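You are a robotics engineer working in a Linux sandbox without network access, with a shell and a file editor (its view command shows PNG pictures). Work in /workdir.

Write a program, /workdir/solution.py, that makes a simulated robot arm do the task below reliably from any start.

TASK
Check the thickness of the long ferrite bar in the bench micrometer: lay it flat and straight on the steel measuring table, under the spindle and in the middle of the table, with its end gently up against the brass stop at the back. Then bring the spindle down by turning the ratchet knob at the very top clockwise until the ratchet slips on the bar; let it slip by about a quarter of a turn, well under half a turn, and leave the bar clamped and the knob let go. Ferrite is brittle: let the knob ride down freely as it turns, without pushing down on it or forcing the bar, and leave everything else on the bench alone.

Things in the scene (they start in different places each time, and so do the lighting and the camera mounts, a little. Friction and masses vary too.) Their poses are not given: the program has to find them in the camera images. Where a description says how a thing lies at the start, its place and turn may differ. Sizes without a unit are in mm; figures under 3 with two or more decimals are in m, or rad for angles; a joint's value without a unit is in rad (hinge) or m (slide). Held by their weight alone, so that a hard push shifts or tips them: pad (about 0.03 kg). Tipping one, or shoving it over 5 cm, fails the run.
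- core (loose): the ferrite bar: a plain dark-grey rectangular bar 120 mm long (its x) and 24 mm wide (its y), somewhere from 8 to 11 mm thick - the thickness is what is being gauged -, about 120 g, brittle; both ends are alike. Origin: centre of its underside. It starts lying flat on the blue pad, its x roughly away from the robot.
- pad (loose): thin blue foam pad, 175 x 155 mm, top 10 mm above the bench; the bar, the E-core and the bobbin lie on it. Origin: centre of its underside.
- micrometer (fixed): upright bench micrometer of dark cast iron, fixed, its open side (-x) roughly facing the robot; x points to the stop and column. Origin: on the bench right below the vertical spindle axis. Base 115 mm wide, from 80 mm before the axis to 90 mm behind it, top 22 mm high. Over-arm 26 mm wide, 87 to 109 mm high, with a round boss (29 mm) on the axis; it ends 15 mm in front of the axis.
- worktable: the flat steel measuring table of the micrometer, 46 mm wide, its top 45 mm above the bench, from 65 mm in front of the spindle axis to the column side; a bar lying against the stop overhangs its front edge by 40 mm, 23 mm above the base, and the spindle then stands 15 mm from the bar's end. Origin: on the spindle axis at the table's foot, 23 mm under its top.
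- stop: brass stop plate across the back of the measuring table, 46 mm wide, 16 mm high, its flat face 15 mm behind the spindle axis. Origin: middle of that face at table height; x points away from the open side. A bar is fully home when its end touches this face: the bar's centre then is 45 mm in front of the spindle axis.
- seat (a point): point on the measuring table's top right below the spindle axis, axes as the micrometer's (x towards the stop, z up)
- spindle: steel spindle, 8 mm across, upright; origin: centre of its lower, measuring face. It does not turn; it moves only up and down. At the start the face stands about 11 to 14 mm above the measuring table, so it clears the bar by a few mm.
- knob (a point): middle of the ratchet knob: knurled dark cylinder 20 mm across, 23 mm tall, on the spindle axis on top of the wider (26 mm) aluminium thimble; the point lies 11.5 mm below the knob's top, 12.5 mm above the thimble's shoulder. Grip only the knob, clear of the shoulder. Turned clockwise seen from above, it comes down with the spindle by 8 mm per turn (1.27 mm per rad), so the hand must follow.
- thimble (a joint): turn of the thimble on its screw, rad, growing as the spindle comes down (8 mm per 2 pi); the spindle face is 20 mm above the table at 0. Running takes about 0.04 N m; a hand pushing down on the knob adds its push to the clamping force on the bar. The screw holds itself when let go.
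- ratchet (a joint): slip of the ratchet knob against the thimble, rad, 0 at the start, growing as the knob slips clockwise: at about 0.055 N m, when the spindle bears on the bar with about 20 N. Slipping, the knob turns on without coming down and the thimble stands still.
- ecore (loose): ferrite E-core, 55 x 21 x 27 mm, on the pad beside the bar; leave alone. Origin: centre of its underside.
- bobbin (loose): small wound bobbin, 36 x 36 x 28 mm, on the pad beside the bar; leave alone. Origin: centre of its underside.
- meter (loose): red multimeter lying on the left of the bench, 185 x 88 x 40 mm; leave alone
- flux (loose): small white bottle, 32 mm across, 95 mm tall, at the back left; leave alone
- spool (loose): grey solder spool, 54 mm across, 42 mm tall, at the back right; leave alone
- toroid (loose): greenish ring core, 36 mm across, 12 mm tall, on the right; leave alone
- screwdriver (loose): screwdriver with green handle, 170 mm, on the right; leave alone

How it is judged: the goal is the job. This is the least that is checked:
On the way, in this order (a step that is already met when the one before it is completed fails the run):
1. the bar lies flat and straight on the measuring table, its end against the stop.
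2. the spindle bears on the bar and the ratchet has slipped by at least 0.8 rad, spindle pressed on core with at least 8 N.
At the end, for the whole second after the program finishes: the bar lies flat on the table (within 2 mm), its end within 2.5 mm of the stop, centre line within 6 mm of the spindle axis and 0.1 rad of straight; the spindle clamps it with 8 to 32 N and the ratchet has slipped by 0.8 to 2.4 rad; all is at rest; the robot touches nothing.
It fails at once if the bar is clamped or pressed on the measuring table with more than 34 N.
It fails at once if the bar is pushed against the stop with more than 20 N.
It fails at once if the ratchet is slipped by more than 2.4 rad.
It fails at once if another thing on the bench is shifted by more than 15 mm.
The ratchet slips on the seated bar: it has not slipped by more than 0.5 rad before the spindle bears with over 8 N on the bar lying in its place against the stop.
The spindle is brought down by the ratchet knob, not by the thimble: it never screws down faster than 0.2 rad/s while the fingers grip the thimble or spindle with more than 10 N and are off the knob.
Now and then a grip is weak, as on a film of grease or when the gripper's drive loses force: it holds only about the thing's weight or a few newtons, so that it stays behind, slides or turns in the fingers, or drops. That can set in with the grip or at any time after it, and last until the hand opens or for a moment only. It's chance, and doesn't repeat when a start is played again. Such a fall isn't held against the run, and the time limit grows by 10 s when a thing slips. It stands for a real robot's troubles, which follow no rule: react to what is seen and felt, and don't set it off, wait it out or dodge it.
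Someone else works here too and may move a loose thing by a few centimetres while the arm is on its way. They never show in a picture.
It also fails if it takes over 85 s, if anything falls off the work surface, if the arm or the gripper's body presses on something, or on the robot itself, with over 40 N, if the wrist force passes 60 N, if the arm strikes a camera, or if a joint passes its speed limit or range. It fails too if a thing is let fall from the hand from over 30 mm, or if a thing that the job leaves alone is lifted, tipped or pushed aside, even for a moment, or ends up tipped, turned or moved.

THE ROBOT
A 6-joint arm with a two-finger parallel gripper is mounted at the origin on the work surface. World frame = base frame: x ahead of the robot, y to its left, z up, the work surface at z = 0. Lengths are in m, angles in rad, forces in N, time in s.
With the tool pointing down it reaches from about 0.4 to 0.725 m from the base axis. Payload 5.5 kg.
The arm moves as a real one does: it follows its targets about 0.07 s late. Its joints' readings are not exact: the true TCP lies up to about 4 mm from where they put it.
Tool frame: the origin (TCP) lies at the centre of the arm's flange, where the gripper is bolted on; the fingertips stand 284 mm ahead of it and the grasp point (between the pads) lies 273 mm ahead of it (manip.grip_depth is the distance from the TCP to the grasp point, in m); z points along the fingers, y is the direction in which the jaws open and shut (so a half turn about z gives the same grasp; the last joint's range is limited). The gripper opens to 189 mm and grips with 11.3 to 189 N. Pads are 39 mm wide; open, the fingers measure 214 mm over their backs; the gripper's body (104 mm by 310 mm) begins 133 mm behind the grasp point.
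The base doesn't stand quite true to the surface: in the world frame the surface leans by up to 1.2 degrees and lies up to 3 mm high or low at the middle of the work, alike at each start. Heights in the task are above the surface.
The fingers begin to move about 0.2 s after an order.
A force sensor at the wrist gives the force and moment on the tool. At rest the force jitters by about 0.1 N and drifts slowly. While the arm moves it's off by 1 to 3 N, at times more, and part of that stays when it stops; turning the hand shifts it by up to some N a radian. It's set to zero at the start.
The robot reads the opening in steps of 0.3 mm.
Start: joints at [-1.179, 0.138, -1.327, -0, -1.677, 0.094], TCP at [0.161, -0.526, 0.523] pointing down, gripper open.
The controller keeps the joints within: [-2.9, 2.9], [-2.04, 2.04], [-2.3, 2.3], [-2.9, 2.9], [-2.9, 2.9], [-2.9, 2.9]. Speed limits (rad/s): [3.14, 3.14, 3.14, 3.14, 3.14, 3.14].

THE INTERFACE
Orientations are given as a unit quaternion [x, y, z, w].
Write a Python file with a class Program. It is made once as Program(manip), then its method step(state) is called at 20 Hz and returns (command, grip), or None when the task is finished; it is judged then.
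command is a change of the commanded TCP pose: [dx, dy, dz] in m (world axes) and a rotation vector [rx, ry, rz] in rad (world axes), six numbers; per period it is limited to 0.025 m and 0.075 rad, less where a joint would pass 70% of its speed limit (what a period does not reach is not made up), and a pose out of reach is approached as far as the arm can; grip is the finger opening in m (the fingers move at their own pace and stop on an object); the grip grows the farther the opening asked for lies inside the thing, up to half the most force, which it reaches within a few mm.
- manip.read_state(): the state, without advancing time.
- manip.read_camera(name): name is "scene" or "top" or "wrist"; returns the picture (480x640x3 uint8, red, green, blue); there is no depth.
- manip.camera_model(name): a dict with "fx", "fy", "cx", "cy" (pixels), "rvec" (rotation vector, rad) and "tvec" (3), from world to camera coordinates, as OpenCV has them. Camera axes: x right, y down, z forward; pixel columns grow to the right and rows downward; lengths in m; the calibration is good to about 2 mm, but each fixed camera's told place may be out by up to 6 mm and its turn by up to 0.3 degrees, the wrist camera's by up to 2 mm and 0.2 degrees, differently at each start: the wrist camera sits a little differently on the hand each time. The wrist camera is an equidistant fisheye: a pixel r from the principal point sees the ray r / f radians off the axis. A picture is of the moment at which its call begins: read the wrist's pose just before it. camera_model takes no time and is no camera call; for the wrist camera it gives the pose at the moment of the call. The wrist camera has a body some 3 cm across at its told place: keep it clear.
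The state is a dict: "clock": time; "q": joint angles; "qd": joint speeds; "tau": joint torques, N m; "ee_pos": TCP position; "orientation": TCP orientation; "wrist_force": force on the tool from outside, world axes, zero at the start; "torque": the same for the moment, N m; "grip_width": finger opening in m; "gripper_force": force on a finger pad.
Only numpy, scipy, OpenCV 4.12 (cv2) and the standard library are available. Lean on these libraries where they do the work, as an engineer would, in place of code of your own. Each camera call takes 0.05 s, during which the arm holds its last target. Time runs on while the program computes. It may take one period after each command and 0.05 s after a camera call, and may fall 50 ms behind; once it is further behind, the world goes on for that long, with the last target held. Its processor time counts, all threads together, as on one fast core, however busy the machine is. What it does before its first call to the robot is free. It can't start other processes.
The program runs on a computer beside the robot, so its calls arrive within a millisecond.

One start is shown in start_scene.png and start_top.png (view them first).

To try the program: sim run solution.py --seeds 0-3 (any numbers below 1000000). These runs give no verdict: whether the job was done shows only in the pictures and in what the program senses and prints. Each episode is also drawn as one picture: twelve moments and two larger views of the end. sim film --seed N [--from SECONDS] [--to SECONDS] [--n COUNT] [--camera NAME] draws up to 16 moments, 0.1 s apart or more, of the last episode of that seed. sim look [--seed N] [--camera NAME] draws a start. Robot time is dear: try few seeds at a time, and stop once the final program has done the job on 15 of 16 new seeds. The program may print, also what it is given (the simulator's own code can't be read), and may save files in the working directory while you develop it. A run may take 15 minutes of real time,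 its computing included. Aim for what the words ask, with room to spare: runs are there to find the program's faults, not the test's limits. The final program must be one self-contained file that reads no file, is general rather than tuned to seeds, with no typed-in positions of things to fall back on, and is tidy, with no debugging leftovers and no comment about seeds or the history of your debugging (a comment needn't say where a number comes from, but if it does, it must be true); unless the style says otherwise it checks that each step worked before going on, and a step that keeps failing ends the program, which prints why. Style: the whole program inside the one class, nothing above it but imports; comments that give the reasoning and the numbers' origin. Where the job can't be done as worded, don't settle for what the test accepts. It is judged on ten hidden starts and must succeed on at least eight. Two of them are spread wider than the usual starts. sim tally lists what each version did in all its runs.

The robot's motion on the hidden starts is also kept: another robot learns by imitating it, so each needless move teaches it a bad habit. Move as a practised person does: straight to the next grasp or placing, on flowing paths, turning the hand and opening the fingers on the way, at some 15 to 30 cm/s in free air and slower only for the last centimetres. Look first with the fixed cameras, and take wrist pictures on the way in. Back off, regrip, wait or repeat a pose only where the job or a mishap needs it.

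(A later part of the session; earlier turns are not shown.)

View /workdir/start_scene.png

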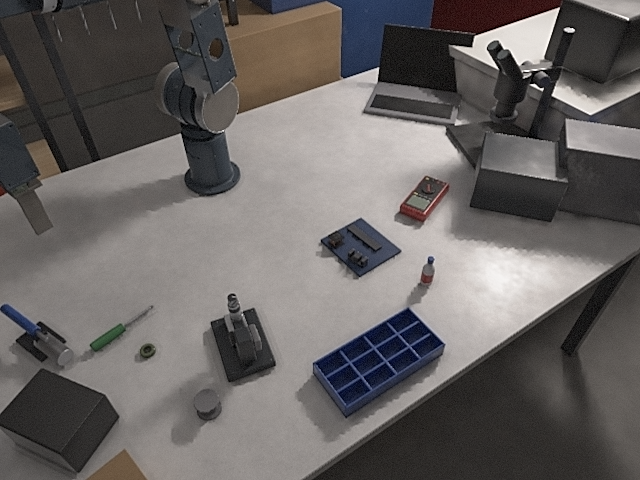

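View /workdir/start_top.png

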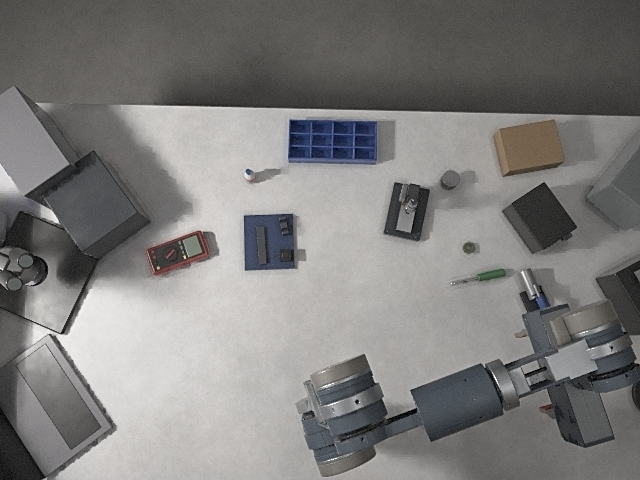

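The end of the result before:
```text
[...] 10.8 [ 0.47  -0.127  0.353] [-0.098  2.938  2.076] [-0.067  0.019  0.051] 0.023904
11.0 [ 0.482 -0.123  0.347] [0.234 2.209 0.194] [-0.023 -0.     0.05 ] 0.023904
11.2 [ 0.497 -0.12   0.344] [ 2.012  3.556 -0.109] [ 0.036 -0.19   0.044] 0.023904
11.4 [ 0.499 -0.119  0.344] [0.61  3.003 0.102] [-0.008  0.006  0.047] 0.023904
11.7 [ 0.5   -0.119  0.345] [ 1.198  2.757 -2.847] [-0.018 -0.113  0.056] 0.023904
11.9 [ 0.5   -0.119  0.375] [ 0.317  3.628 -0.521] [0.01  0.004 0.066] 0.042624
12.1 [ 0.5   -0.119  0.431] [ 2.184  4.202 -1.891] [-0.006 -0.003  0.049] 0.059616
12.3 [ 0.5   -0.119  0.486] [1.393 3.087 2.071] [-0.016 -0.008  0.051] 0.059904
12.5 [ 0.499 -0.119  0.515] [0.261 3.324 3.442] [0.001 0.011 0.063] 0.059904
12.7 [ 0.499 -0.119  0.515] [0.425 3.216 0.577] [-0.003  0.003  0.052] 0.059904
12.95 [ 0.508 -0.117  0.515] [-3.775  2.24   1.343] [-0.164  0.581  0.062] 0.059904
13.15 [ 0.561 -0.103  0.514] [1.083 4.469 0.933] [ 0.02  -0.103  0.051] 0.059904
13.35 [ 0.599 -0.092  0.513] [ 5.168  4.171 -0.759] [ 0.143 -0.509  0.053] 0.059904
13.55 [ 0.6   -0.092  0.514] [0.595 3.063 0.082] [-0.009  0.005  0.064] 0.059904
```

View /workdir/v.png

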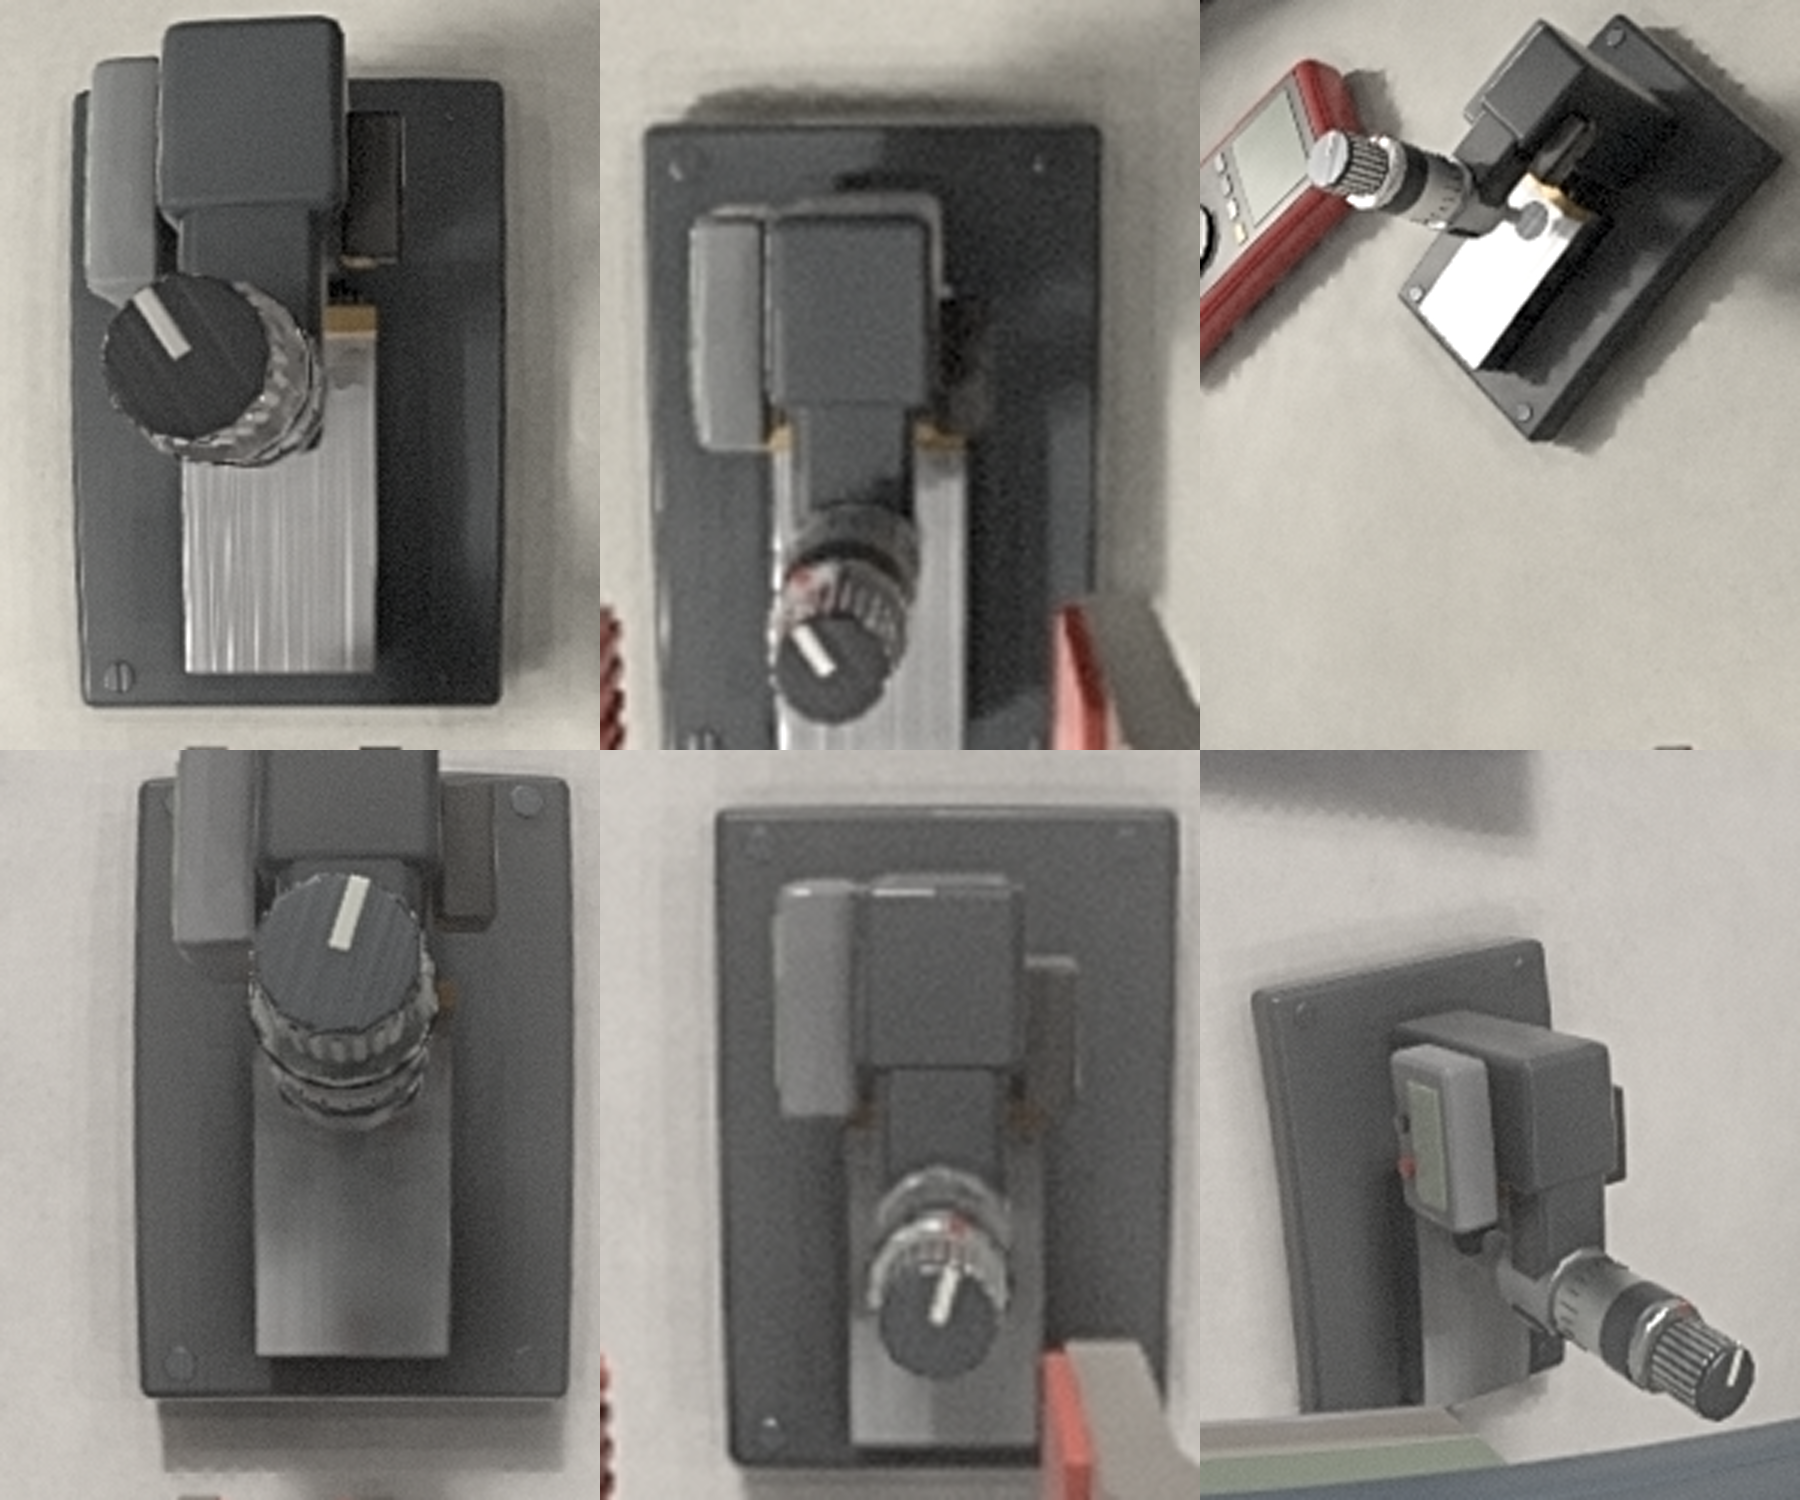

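```bash
cd /workdir; cat > a4.py <<'E'
import pickle,sys,numpy as np,cv2
from scipy.spatial.transform import Rotation as R
from scipy.optimize import least_squares
from scipy.ndimage import map_coordinates, gaussian_filter1d
np.set_printoptions(precision=4,suppress=True,linewidth=200)
def proj(c,P,d=np.zeros(6)):
    q=P@R.from_rotvec(c['rvec']).as_matrix().T+c['tvec']
    q=q@R.from_rotvec(d[3:]).as_matrix().T+d[:3]
    r=np.hypot(q[:,0],q[:,1]); k=np.arctan2(r,q[:,2])/r
    return np.c_[c['fx']*k*q[:,0]+c['cx'],c['fy']*k*q[:,1]+c['cy']]
def cpos(c): return -R.from_rotvec(c['rvec']).as_matrix().T@c['tvec']
def rot(x): return (R.from_rotvec([x[4],x[5],0])*R.from_euler('z',x[3])).as_matrix()
def seg(a,b,n,out,kind):
    P=np.linspace(a,b,n)/1000; t=(P[-1]-P[0]); t/=np.linalg.norm(t)
    return [(p,t,np.array(out,float),kind) for p in P]
def model(e):
    m=[]
    m+=seg([-80,-50,0 if e[0]<-.08 else 21],[-80,50,0 if e[0]<-.08 else 21],15,[-1,0,0],0)
    for s in (-1,1):
        z=0 if s*e[1]>.0575 else 21
        m+=seg([-72,s*57.5,z],[82,s*57.5,z],20,[0,s,0],0)
        m+=seg([-62,s*23,45],[-25,s*23,45],10,[0,s,0],1)
        z=0 if e[0]>.09 else 21
        m+=seg([90,s*42,z],[90,s*53,z],4,[1,0,0],0)
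    m+=seg([-65,-20,45],[-65,20,45],10,[-1,0,0],1)
    for a in np.arange(24)*np.pi/12:
        o=np.array([np.cos(a),np.sin(a),0]); m.append((o*.0098,np.array([-o[1],o[0],0]),o,2))
    return [np.array(x) for x in zip(*m)]
for t,x0 in (('233',[.5516-.005,.233,0,-.293,0,0]),('-90',[.6053-.005,-.0902,0,.2676,0,0])):
    o,log=pickle.load(open(f'd/w{t}.pkl','rb'))
    W=[x for x in o if x[0]=='wrist'][3:]
    x=np.r_[x0,.185,np.zeros(6)]
    def world(x,P,k): return (P+np.outer(k==2,[0,0,x[6]]))@rot(x).T+x[:3]
    for it,(reach,kinds) in enumerate([(14,[0]),(8,[0]),(4,[0,1]),(3,[0,1]),(5,[0,1,2]),(3,[0,1,2]),(2,[0,1,2])]):
        obs=[]
        for _,im,c,st in W:
            g=cv2.GaussianBlur(np.log(im.mean(2).astype('f4')+10),(0,0),.7)
            P,T,O,K=model(rot(x).T@(cpos(c)-x[:3])); s=np.isin(K,kinds); P,T,O,K=P[s],T[s],O[s],K[s]
            uv=proj(c,world(x,P,K),x[7:]); tt=proj(c,world(x,P+T*1e-3,K),x[7:])-uv; tt/=np.linalg.norm(tt,axis=1)[:,None]
            n=np.c_[tt[:,1],-tt[:,0]]; n*=np.sign(((proj(c,world(x,P+O*1e-3,K),x[7:])-uv)*n).sum(1))[:,None]
            ss=np.arange(-reach,reach+.01,.25)
            pr=sum(map_coordinates(g,np.moveaxis((uv[:,None]+ss[None,:,None]*n[:,None]+tt[:,None]*j)[...,::-1],-1,0),order=1) for j in(-2,-1,0,1,2))/5
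            gr=gaussian_filter1d(pr,2,axis=1,order=1,mode='nearest')*4*np.where(K==1,-1,1)[:,None]
            i=gr.argmax(1); ok=(gr.max(1)>.03)&(uv[:,1]>8)&(i>0)&(i<len(ss)-1)
            obs.append((c,P[ok],K[ok],(uv+ss[i][:,None]*n)[ok],n[ok]))
        def res(x): return np.concatenate([((proj(c,world(x,P,K),x[7:])-u)*n).sum(1) for c,P,K,u,n in obs]+[x[7:10]/.001,x[10:]/.002,x[4:6]/.02,[(x[6]-.185)/.02]])
        x=least_squares(res,x,loss='cauchy',f_scale=.5,x_scale=.001).x
        print(x,np.median(abs(res(x))))
    V=[]
    for (_,im,c,st),ob in zip(W,obs):
        v=cv2.resize(im[:300,200:400,::-1],None,fx=3,fy=3,interpolation=2)
        P,T,O,K=model(rot(x).T@(cpos(c)-x[:3]))
        for u in proj(c,world(x,P,K),x[7:]): cv2.circle(v,tuple(np.round((u-[200,0])*3+1).astype(int)),1,(0,0,255),-1)
        V.append(v)
    cv2.imwrite(f'v{t}.png',np.vstack([np.hstack(V[:3]),np.hstack(V[3:])]))
E
python3 a4.py
```

View /workdir/v233.png

```text
[ 0.5402  0.2408 -0.0107 -0.2868 -0.0177  0.0156  0.185   0.      0.     -0.     -0.0005 -0.0006  0.004 ] 0.210164888265832
[ 0.5401  0.2408 -0.0109 -0.2875 -0.0123  0.0136  0.185   0.      0.     -0.     -0.0004 -0.0006  0.0039] 0.23591678735134122
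[ 0.54    0.2409 -0.0106 -0.2885 -0.0169  0.0025  0.185   0.      0.     -0.     -0.0004 -0.0005  0.0037] 0.29659722041866915
[ 0.5401  0.2409 -0.0106 -0.2886 -0.0167  0.0035  0.185   0.      0.     -0.     -0.0005 -0.0004  0.0037] 0.24710206814976043
[ 0.5401  0.241  -0.0108 -0.2891 -0.0068 -0.0028  0.1844  0.      0.     -0.     -0.0002 -0.0003  0.0034] 0.3249023189899529
[ 0.5399  0.2408 -0.0107 -0.2888 -0.006  -0.0033  0.1845  0.      0.     -0.     -0.     -0.001   0.0033] 0.3245971474064126
[ 0.5398  0.2407 -0.0107 -0.289  -0.0063 -0.0032  0.1846  0.      0.     -0.      0.0001 -0.0012  0.0031] 0.2784240734990235
[ 0.6126 -0.0996 -0.0097  0.2665 -0.025  -0.0057  0.185   0.      0.      0.     -0.005   0.0059  0.0007] 0.1478442917132969
[ 0.6132 -0.1012 -0.0092  0.2674  0.0012 -0.0108  0.185   0.      0.      0.     -0.0053  0.0018 -0.0001] 0.14461055645235263
[ 0.6132 -0.1013 -0.0089  0.2674 -0.002  -0.0123  0.185   0.      0.      0.     -0.0055  0.0017  0.0001] 0.24760167848798142
[ 0.6132 -0.1013 -0.0089  0.2677 -0.0019 -0.0122  0.185   0.      0.      0.     -0.0054  0.0017  0.0001] 0.2457834592358072
[ 0.6131 -0.1013 -0.0089  0.2677 -0.0018 -0.0072  0.1819  0.      0.      0.     -0.0055  0.0017  0.0001] 0.23993982730963664
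[ 0.6132 -0.1013 -0.0089  0.2674 -0.0017 -0.0071  0.1818  0.      0.      0.     -0.0057  0.0016  0.0001] 0.2421214907536115
[ 0.6132 -0.1013 -0.0089  0.2674 -0.0016 -0.0071  0.1818  0.      0.      0.     -0.0056  0.0015  0.    ] 0.2498751858721012
```

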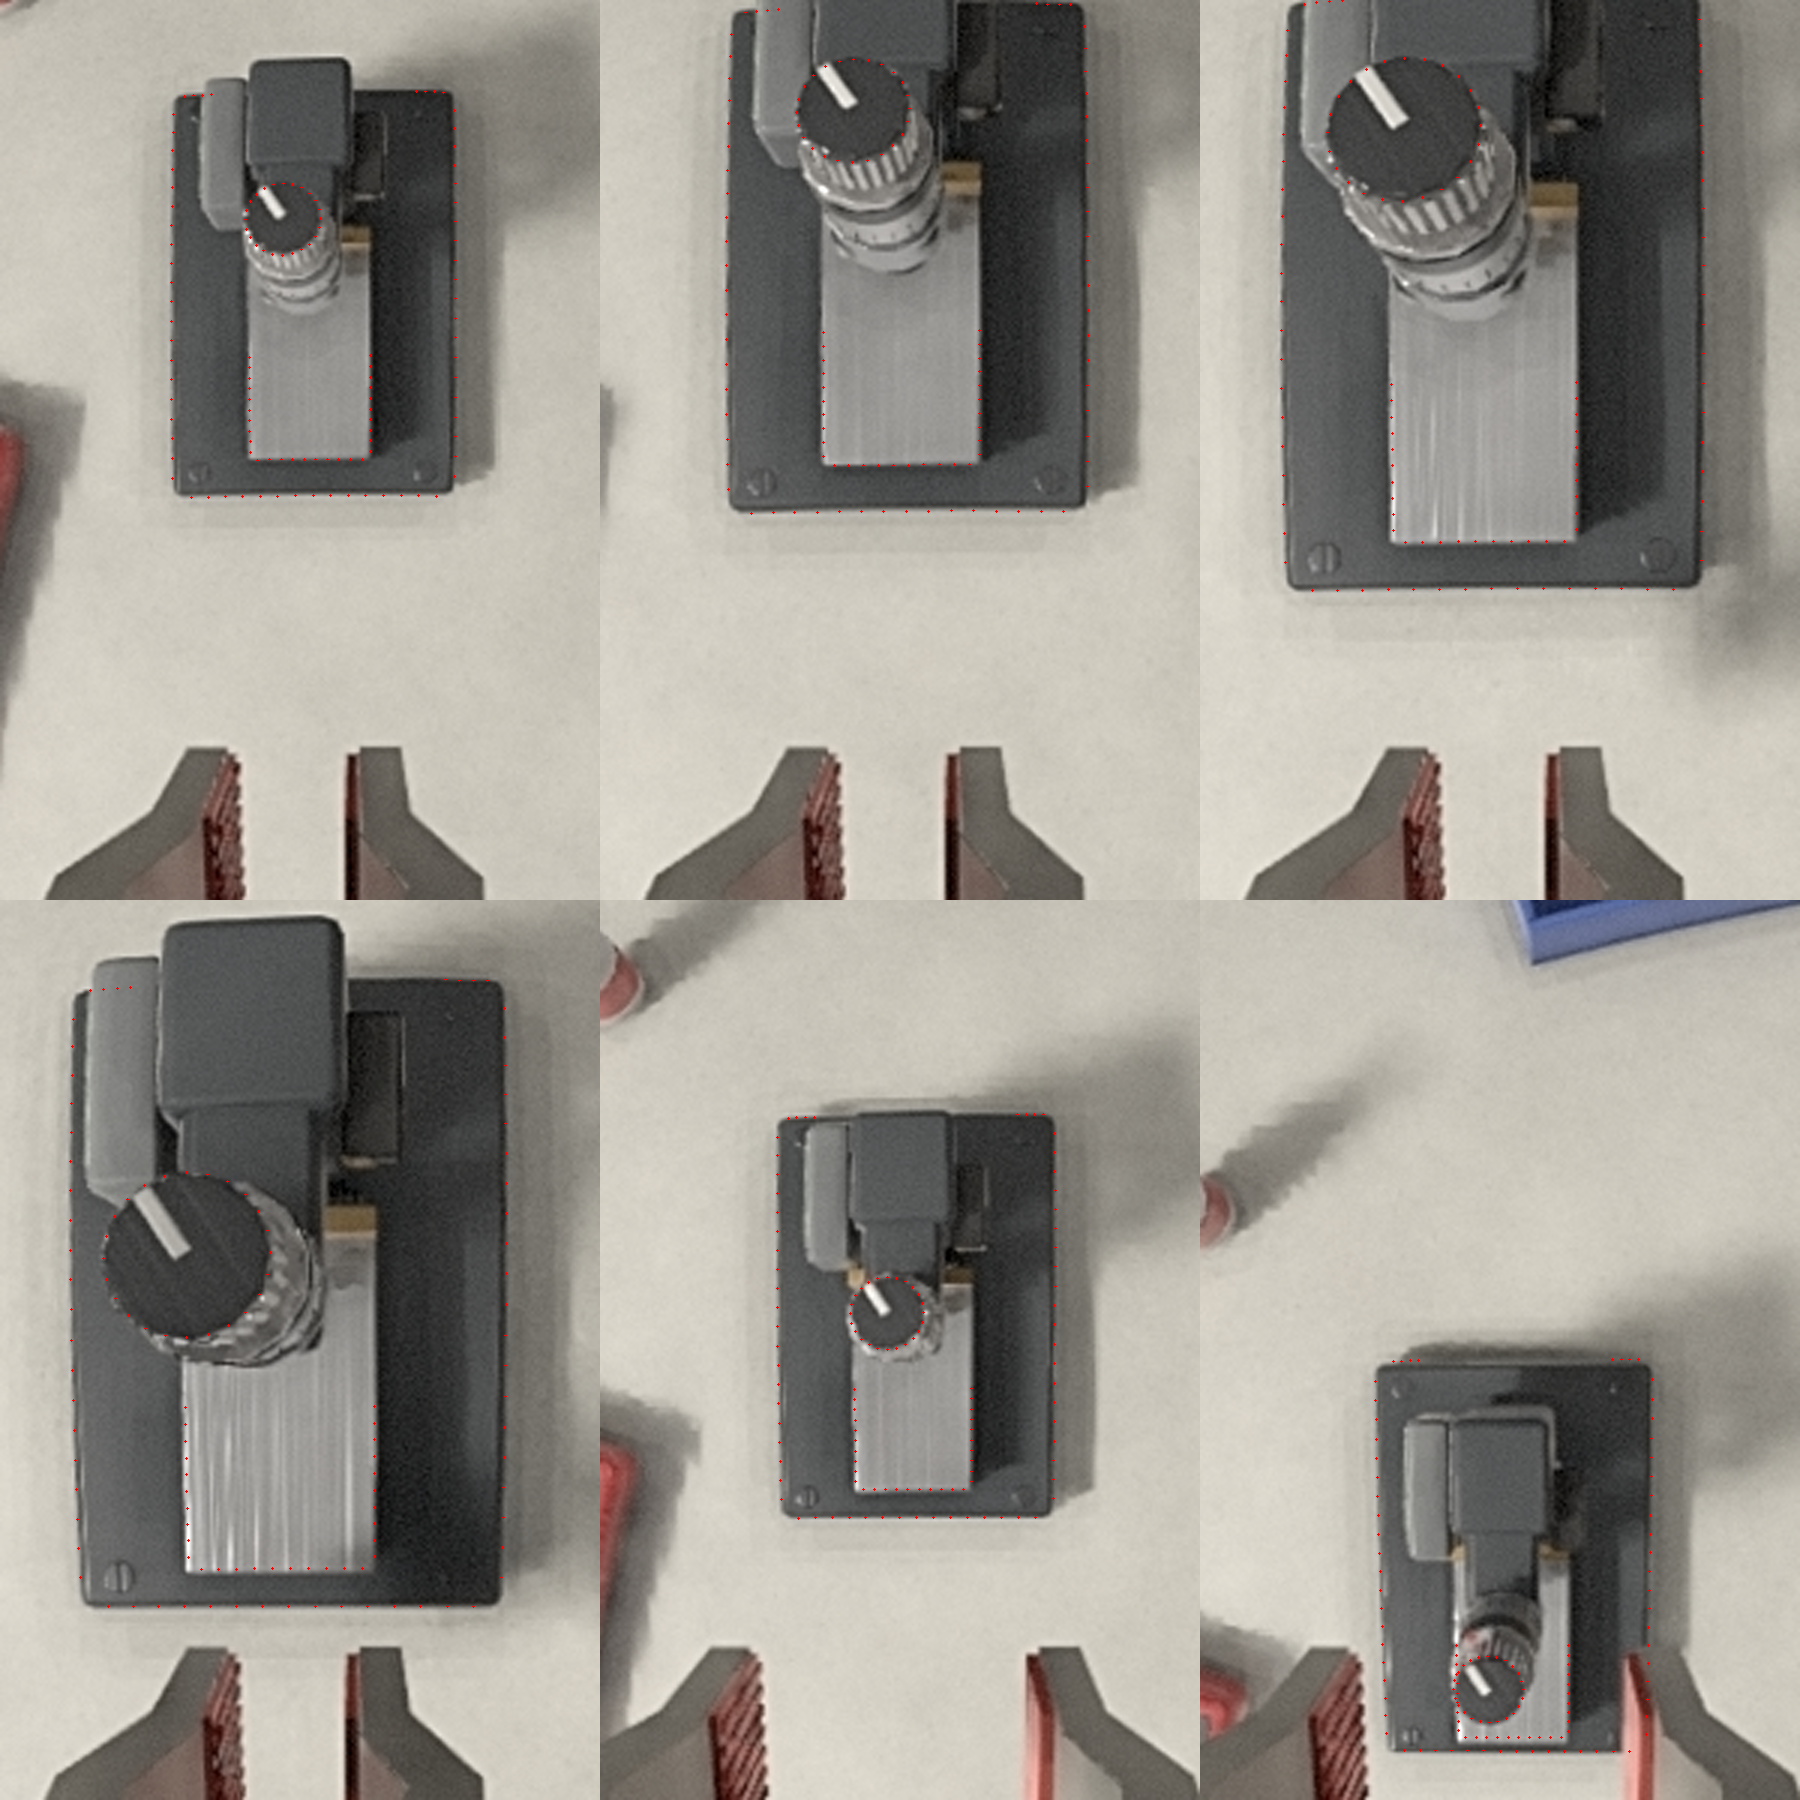

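```bash
cd /workdir; cat > a5.py <<'E'
import pickle,sys,numpy as np,cv2
from scipy.spatial.transform import Rotation as R
from scipy.optimize import least_squares
from scipy.ndimage import map_coordinates, gaussian_filter1d
np.set_printoptions(precision=4,suppress=True,linewidth=200)
def proj(c,P,d):
    q=P@R.from_rotvec(c['rvec']).as_matrix().T+c['tvec']
    q=q@R.from_rotvec(d[3:6]).as_matrix().T+d[:3]
    r=np.hypot(q[:,0],q[:,1]); th=np.arctan2(r,q[:,2]); k=th*(1+d[6]+d[7]*th**2)/r
    return np.c_[c['fx']*k*q[:,0]+c['cx'],c['fy']*k*q[:,1]+c['cy']]
def cpos(c): return -R.from_rotvec(c['rvec']).as_matrix().T@c['tvec']
def rot(x): return (R.from_rotvec([x[4],x[5],0])*R.from_euler('z',x[3])).as_matrix()
def seg(a,b,n,out,kind):
    P=np.linspace(a,b,n)/1000; t=(P[-1]-P[0]); t/=np.linalg.norm(t)
    return [(p,t,np.array(out,float),kind) for p in P]
def model(e):
    m=[]
    m+=seg([-80,-50,0 if e[0]<-.08 else 21],[-80,50,0 if e[0]<-.08 else 21],15,[-1,0,0],0)
    for s in (-1,1):
        z=0 if s*e[1]>.0575 else 21
        m+=seg([-72,s*57.5,z],[82,s*57.5,z],20,[0,s,0],0)
        m+=seg([-62,s*23,45],[-25,s*23,45],10,[0,s,0],1)
        z=0 if e[0]>.09 else 21
        m+=seg([90,s*42,z],[90,s*53,z],4,[1,0,0],0)
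    m+=seg([-65,-20,45],[-65,20,45],10,[-1,0,0],1)
    for a in np.arange(24)*np.pi/12:
        o=np.array([np.cos(a),np.sin(a),0]); m.append((o*.0098,np.array([-o[1],o[0],0]),o,2))
    return [np.array(x) for x in zip(*m)]
def padm(e):
    m=[]
    for s in (-1,1):
        z=0 if s*e[1]>.0775 else 10
        m+=seg([-80,s*77.5,z],[80,s*77.5,z],15,[0,s,0],3)
        z=0 if s*e[0]>.0875 else 10
        m+=seg([s*87.5,-70,z],[s*87.5,70,z],15,[s,0,0],3)
    return [np.array(x) for x in zip(*m)]
for free in (1e-5,.05):
 for t,x0,p0 in (('233',[.54,.24,-.005,-.29,0,0],[.50,-.05,-.005,.49]),('-90',[.613,-.101,-.005,.2676,0,0],[.655,.118,-.005,.037])):
    o,log=pickle.load(open(f'd/w{t}.pkl','rb'))
    W=[x for x in o if x[0]=='wrist']
    x=np.r_[x0,.183,np.zeros(8),0,0,p0]
    def pp(x): return np.r_[x[17:21],x[4:6]]
    def world(x,P,k):
        if len(k) and k[0]==3: return P@rot(pp(x)).T+x[17:20]
        return (P+np.outer(k==2,[0,0,x[6]]))@rot(x).T+x[:3]
    for it,(reach,kinds) in enumerate([(14,[0,3]),(8,[0,3]),(4,[0,1,3]),(3,[0,1,3]),(3,[0,1,2,3]),(3,[0,1,2,3]),(2,[0,1,2,3])]):
        obs=[]
        for j,(_,im,c,st) in enumerate(W):
          for mo in ([model,padm] if j>=3 else [padm]):
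            g=cv2.GaussianBlur(im.mean(2).astype('f4')/100,(0,0),.7)
            xx=x if mo is model else pp(x)
            P,T,O,K=mo(rot(xx).T@(cpos(c)-xx[:3])); s=np.isin(K,kinds); P,T,O,K=P[s],T[s],O[s],K[s]
            d=x[7:15]
            uv=proj(c,world(x,P,K),d); tt=proj(c,world(x,P+T*1e-3,K),d)-uv; tt/=np.linalg.norm(tt,axis=1)[:,None]
            n=np.c_[tt[:,1],-tt[:,0]]; n*=np.sign(((proj(c,world(x,P+O*1e-3,K),d)-uv)*n).sum(1))[:,None]
            ss=np.arange(-reach,reach+.01,.25)
            pr=sum(map_coordinates(g,np.moveaxis((uv[:,None]+ss[None,:,None]*n[:,None]+tt[:,None]*j)[...,::-1],-1,0),order=1) for j in(-2,-1,0,1,2))/5
            gr=gaussian_filter1d(pr,2,axis=1,order=1,mode='nearest')*4*np.where(K==1,-1,1)[:,None]
            i=gr.argmax(1); ok=(gr.max(1)>.03)&(uv[:,1]>8)&(uv[:,0]>8)&(uv[:,0]<632)&(i>0)&(i<len(ss)-1)
            obs.append((c,P[ok],K[ok],(uv+ss[i][:,None]*n)[ok],n[ok],O[ok]))
        def res(x): return np.concatenate([((proj(c,world(x,P-O*x[16]*(K==0)[:,None],K),x[7:15])-u)*n).sum(1)+x[15]*np.where(K==1,1,-1) for c,P,K,u,n,O in obs]+[x[7:10]/.001,x[10:13]/.002,x[13:15]/free,x[4:6]/.02,[(x[6]-.185)/.02]])
        x=least_squares(res,x,loss='cauchy',f_scale=.5,x_scale=.001).x
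    print('mic',x[:7],'cam',x[7:15],'bias',x[15:17],'pad',x[17:],np.median(abs(res(x))))
E
python3 a5.py
```

```text
mic [ 0.536   0.239  -0.006  -0.2904 -0.0075 -0.0042  0.181 ] cam [-0.0024 -0.0035 -0.     -0.0006 -0.0019  0.003   0.      0.    ] bias [0.2327 0.0005] pad [ 0.5013 -0.0662 -0.0039  0.5009] 0.22586007434545396
mic [ 0.6124 -0.1018 -0.0056  0.2676 -0.0021 -0.0047  0.179 ] cam [-0.0001  0.0001  0.     -0.0036  0.001   0.      0.      0.    ] bias [-0.0184  0.0006] pad [ 0.656   0.1127 -0.0061  0.0446] 0.2180511531883933
mic [ 0.5362  0.2389 -0.0065 -0.2904 -0.0074 -0.0041  0.1813] cam [-0.0024 -0.0032 -0.     -0.0007 -0.0019  0.003   0.0007  0.0005] bias [0.2636 0.0004] pad [ 0.5015 -0.0661 -0.0043  0.5011] 0.2160398712618623
mic [ 0.6134 -0.102  -0.0064  0.2675 -0.0022 -0.005   0.1788] cam [-0.0005  0.0009  0.0001 -0.0044  0.0012  0.0001  0.0006  0.0073] bias [-0.0141  0.0006] pad [ 0.6567  0.1123 -0.0075  0.0448] 0.2214346770531882
```

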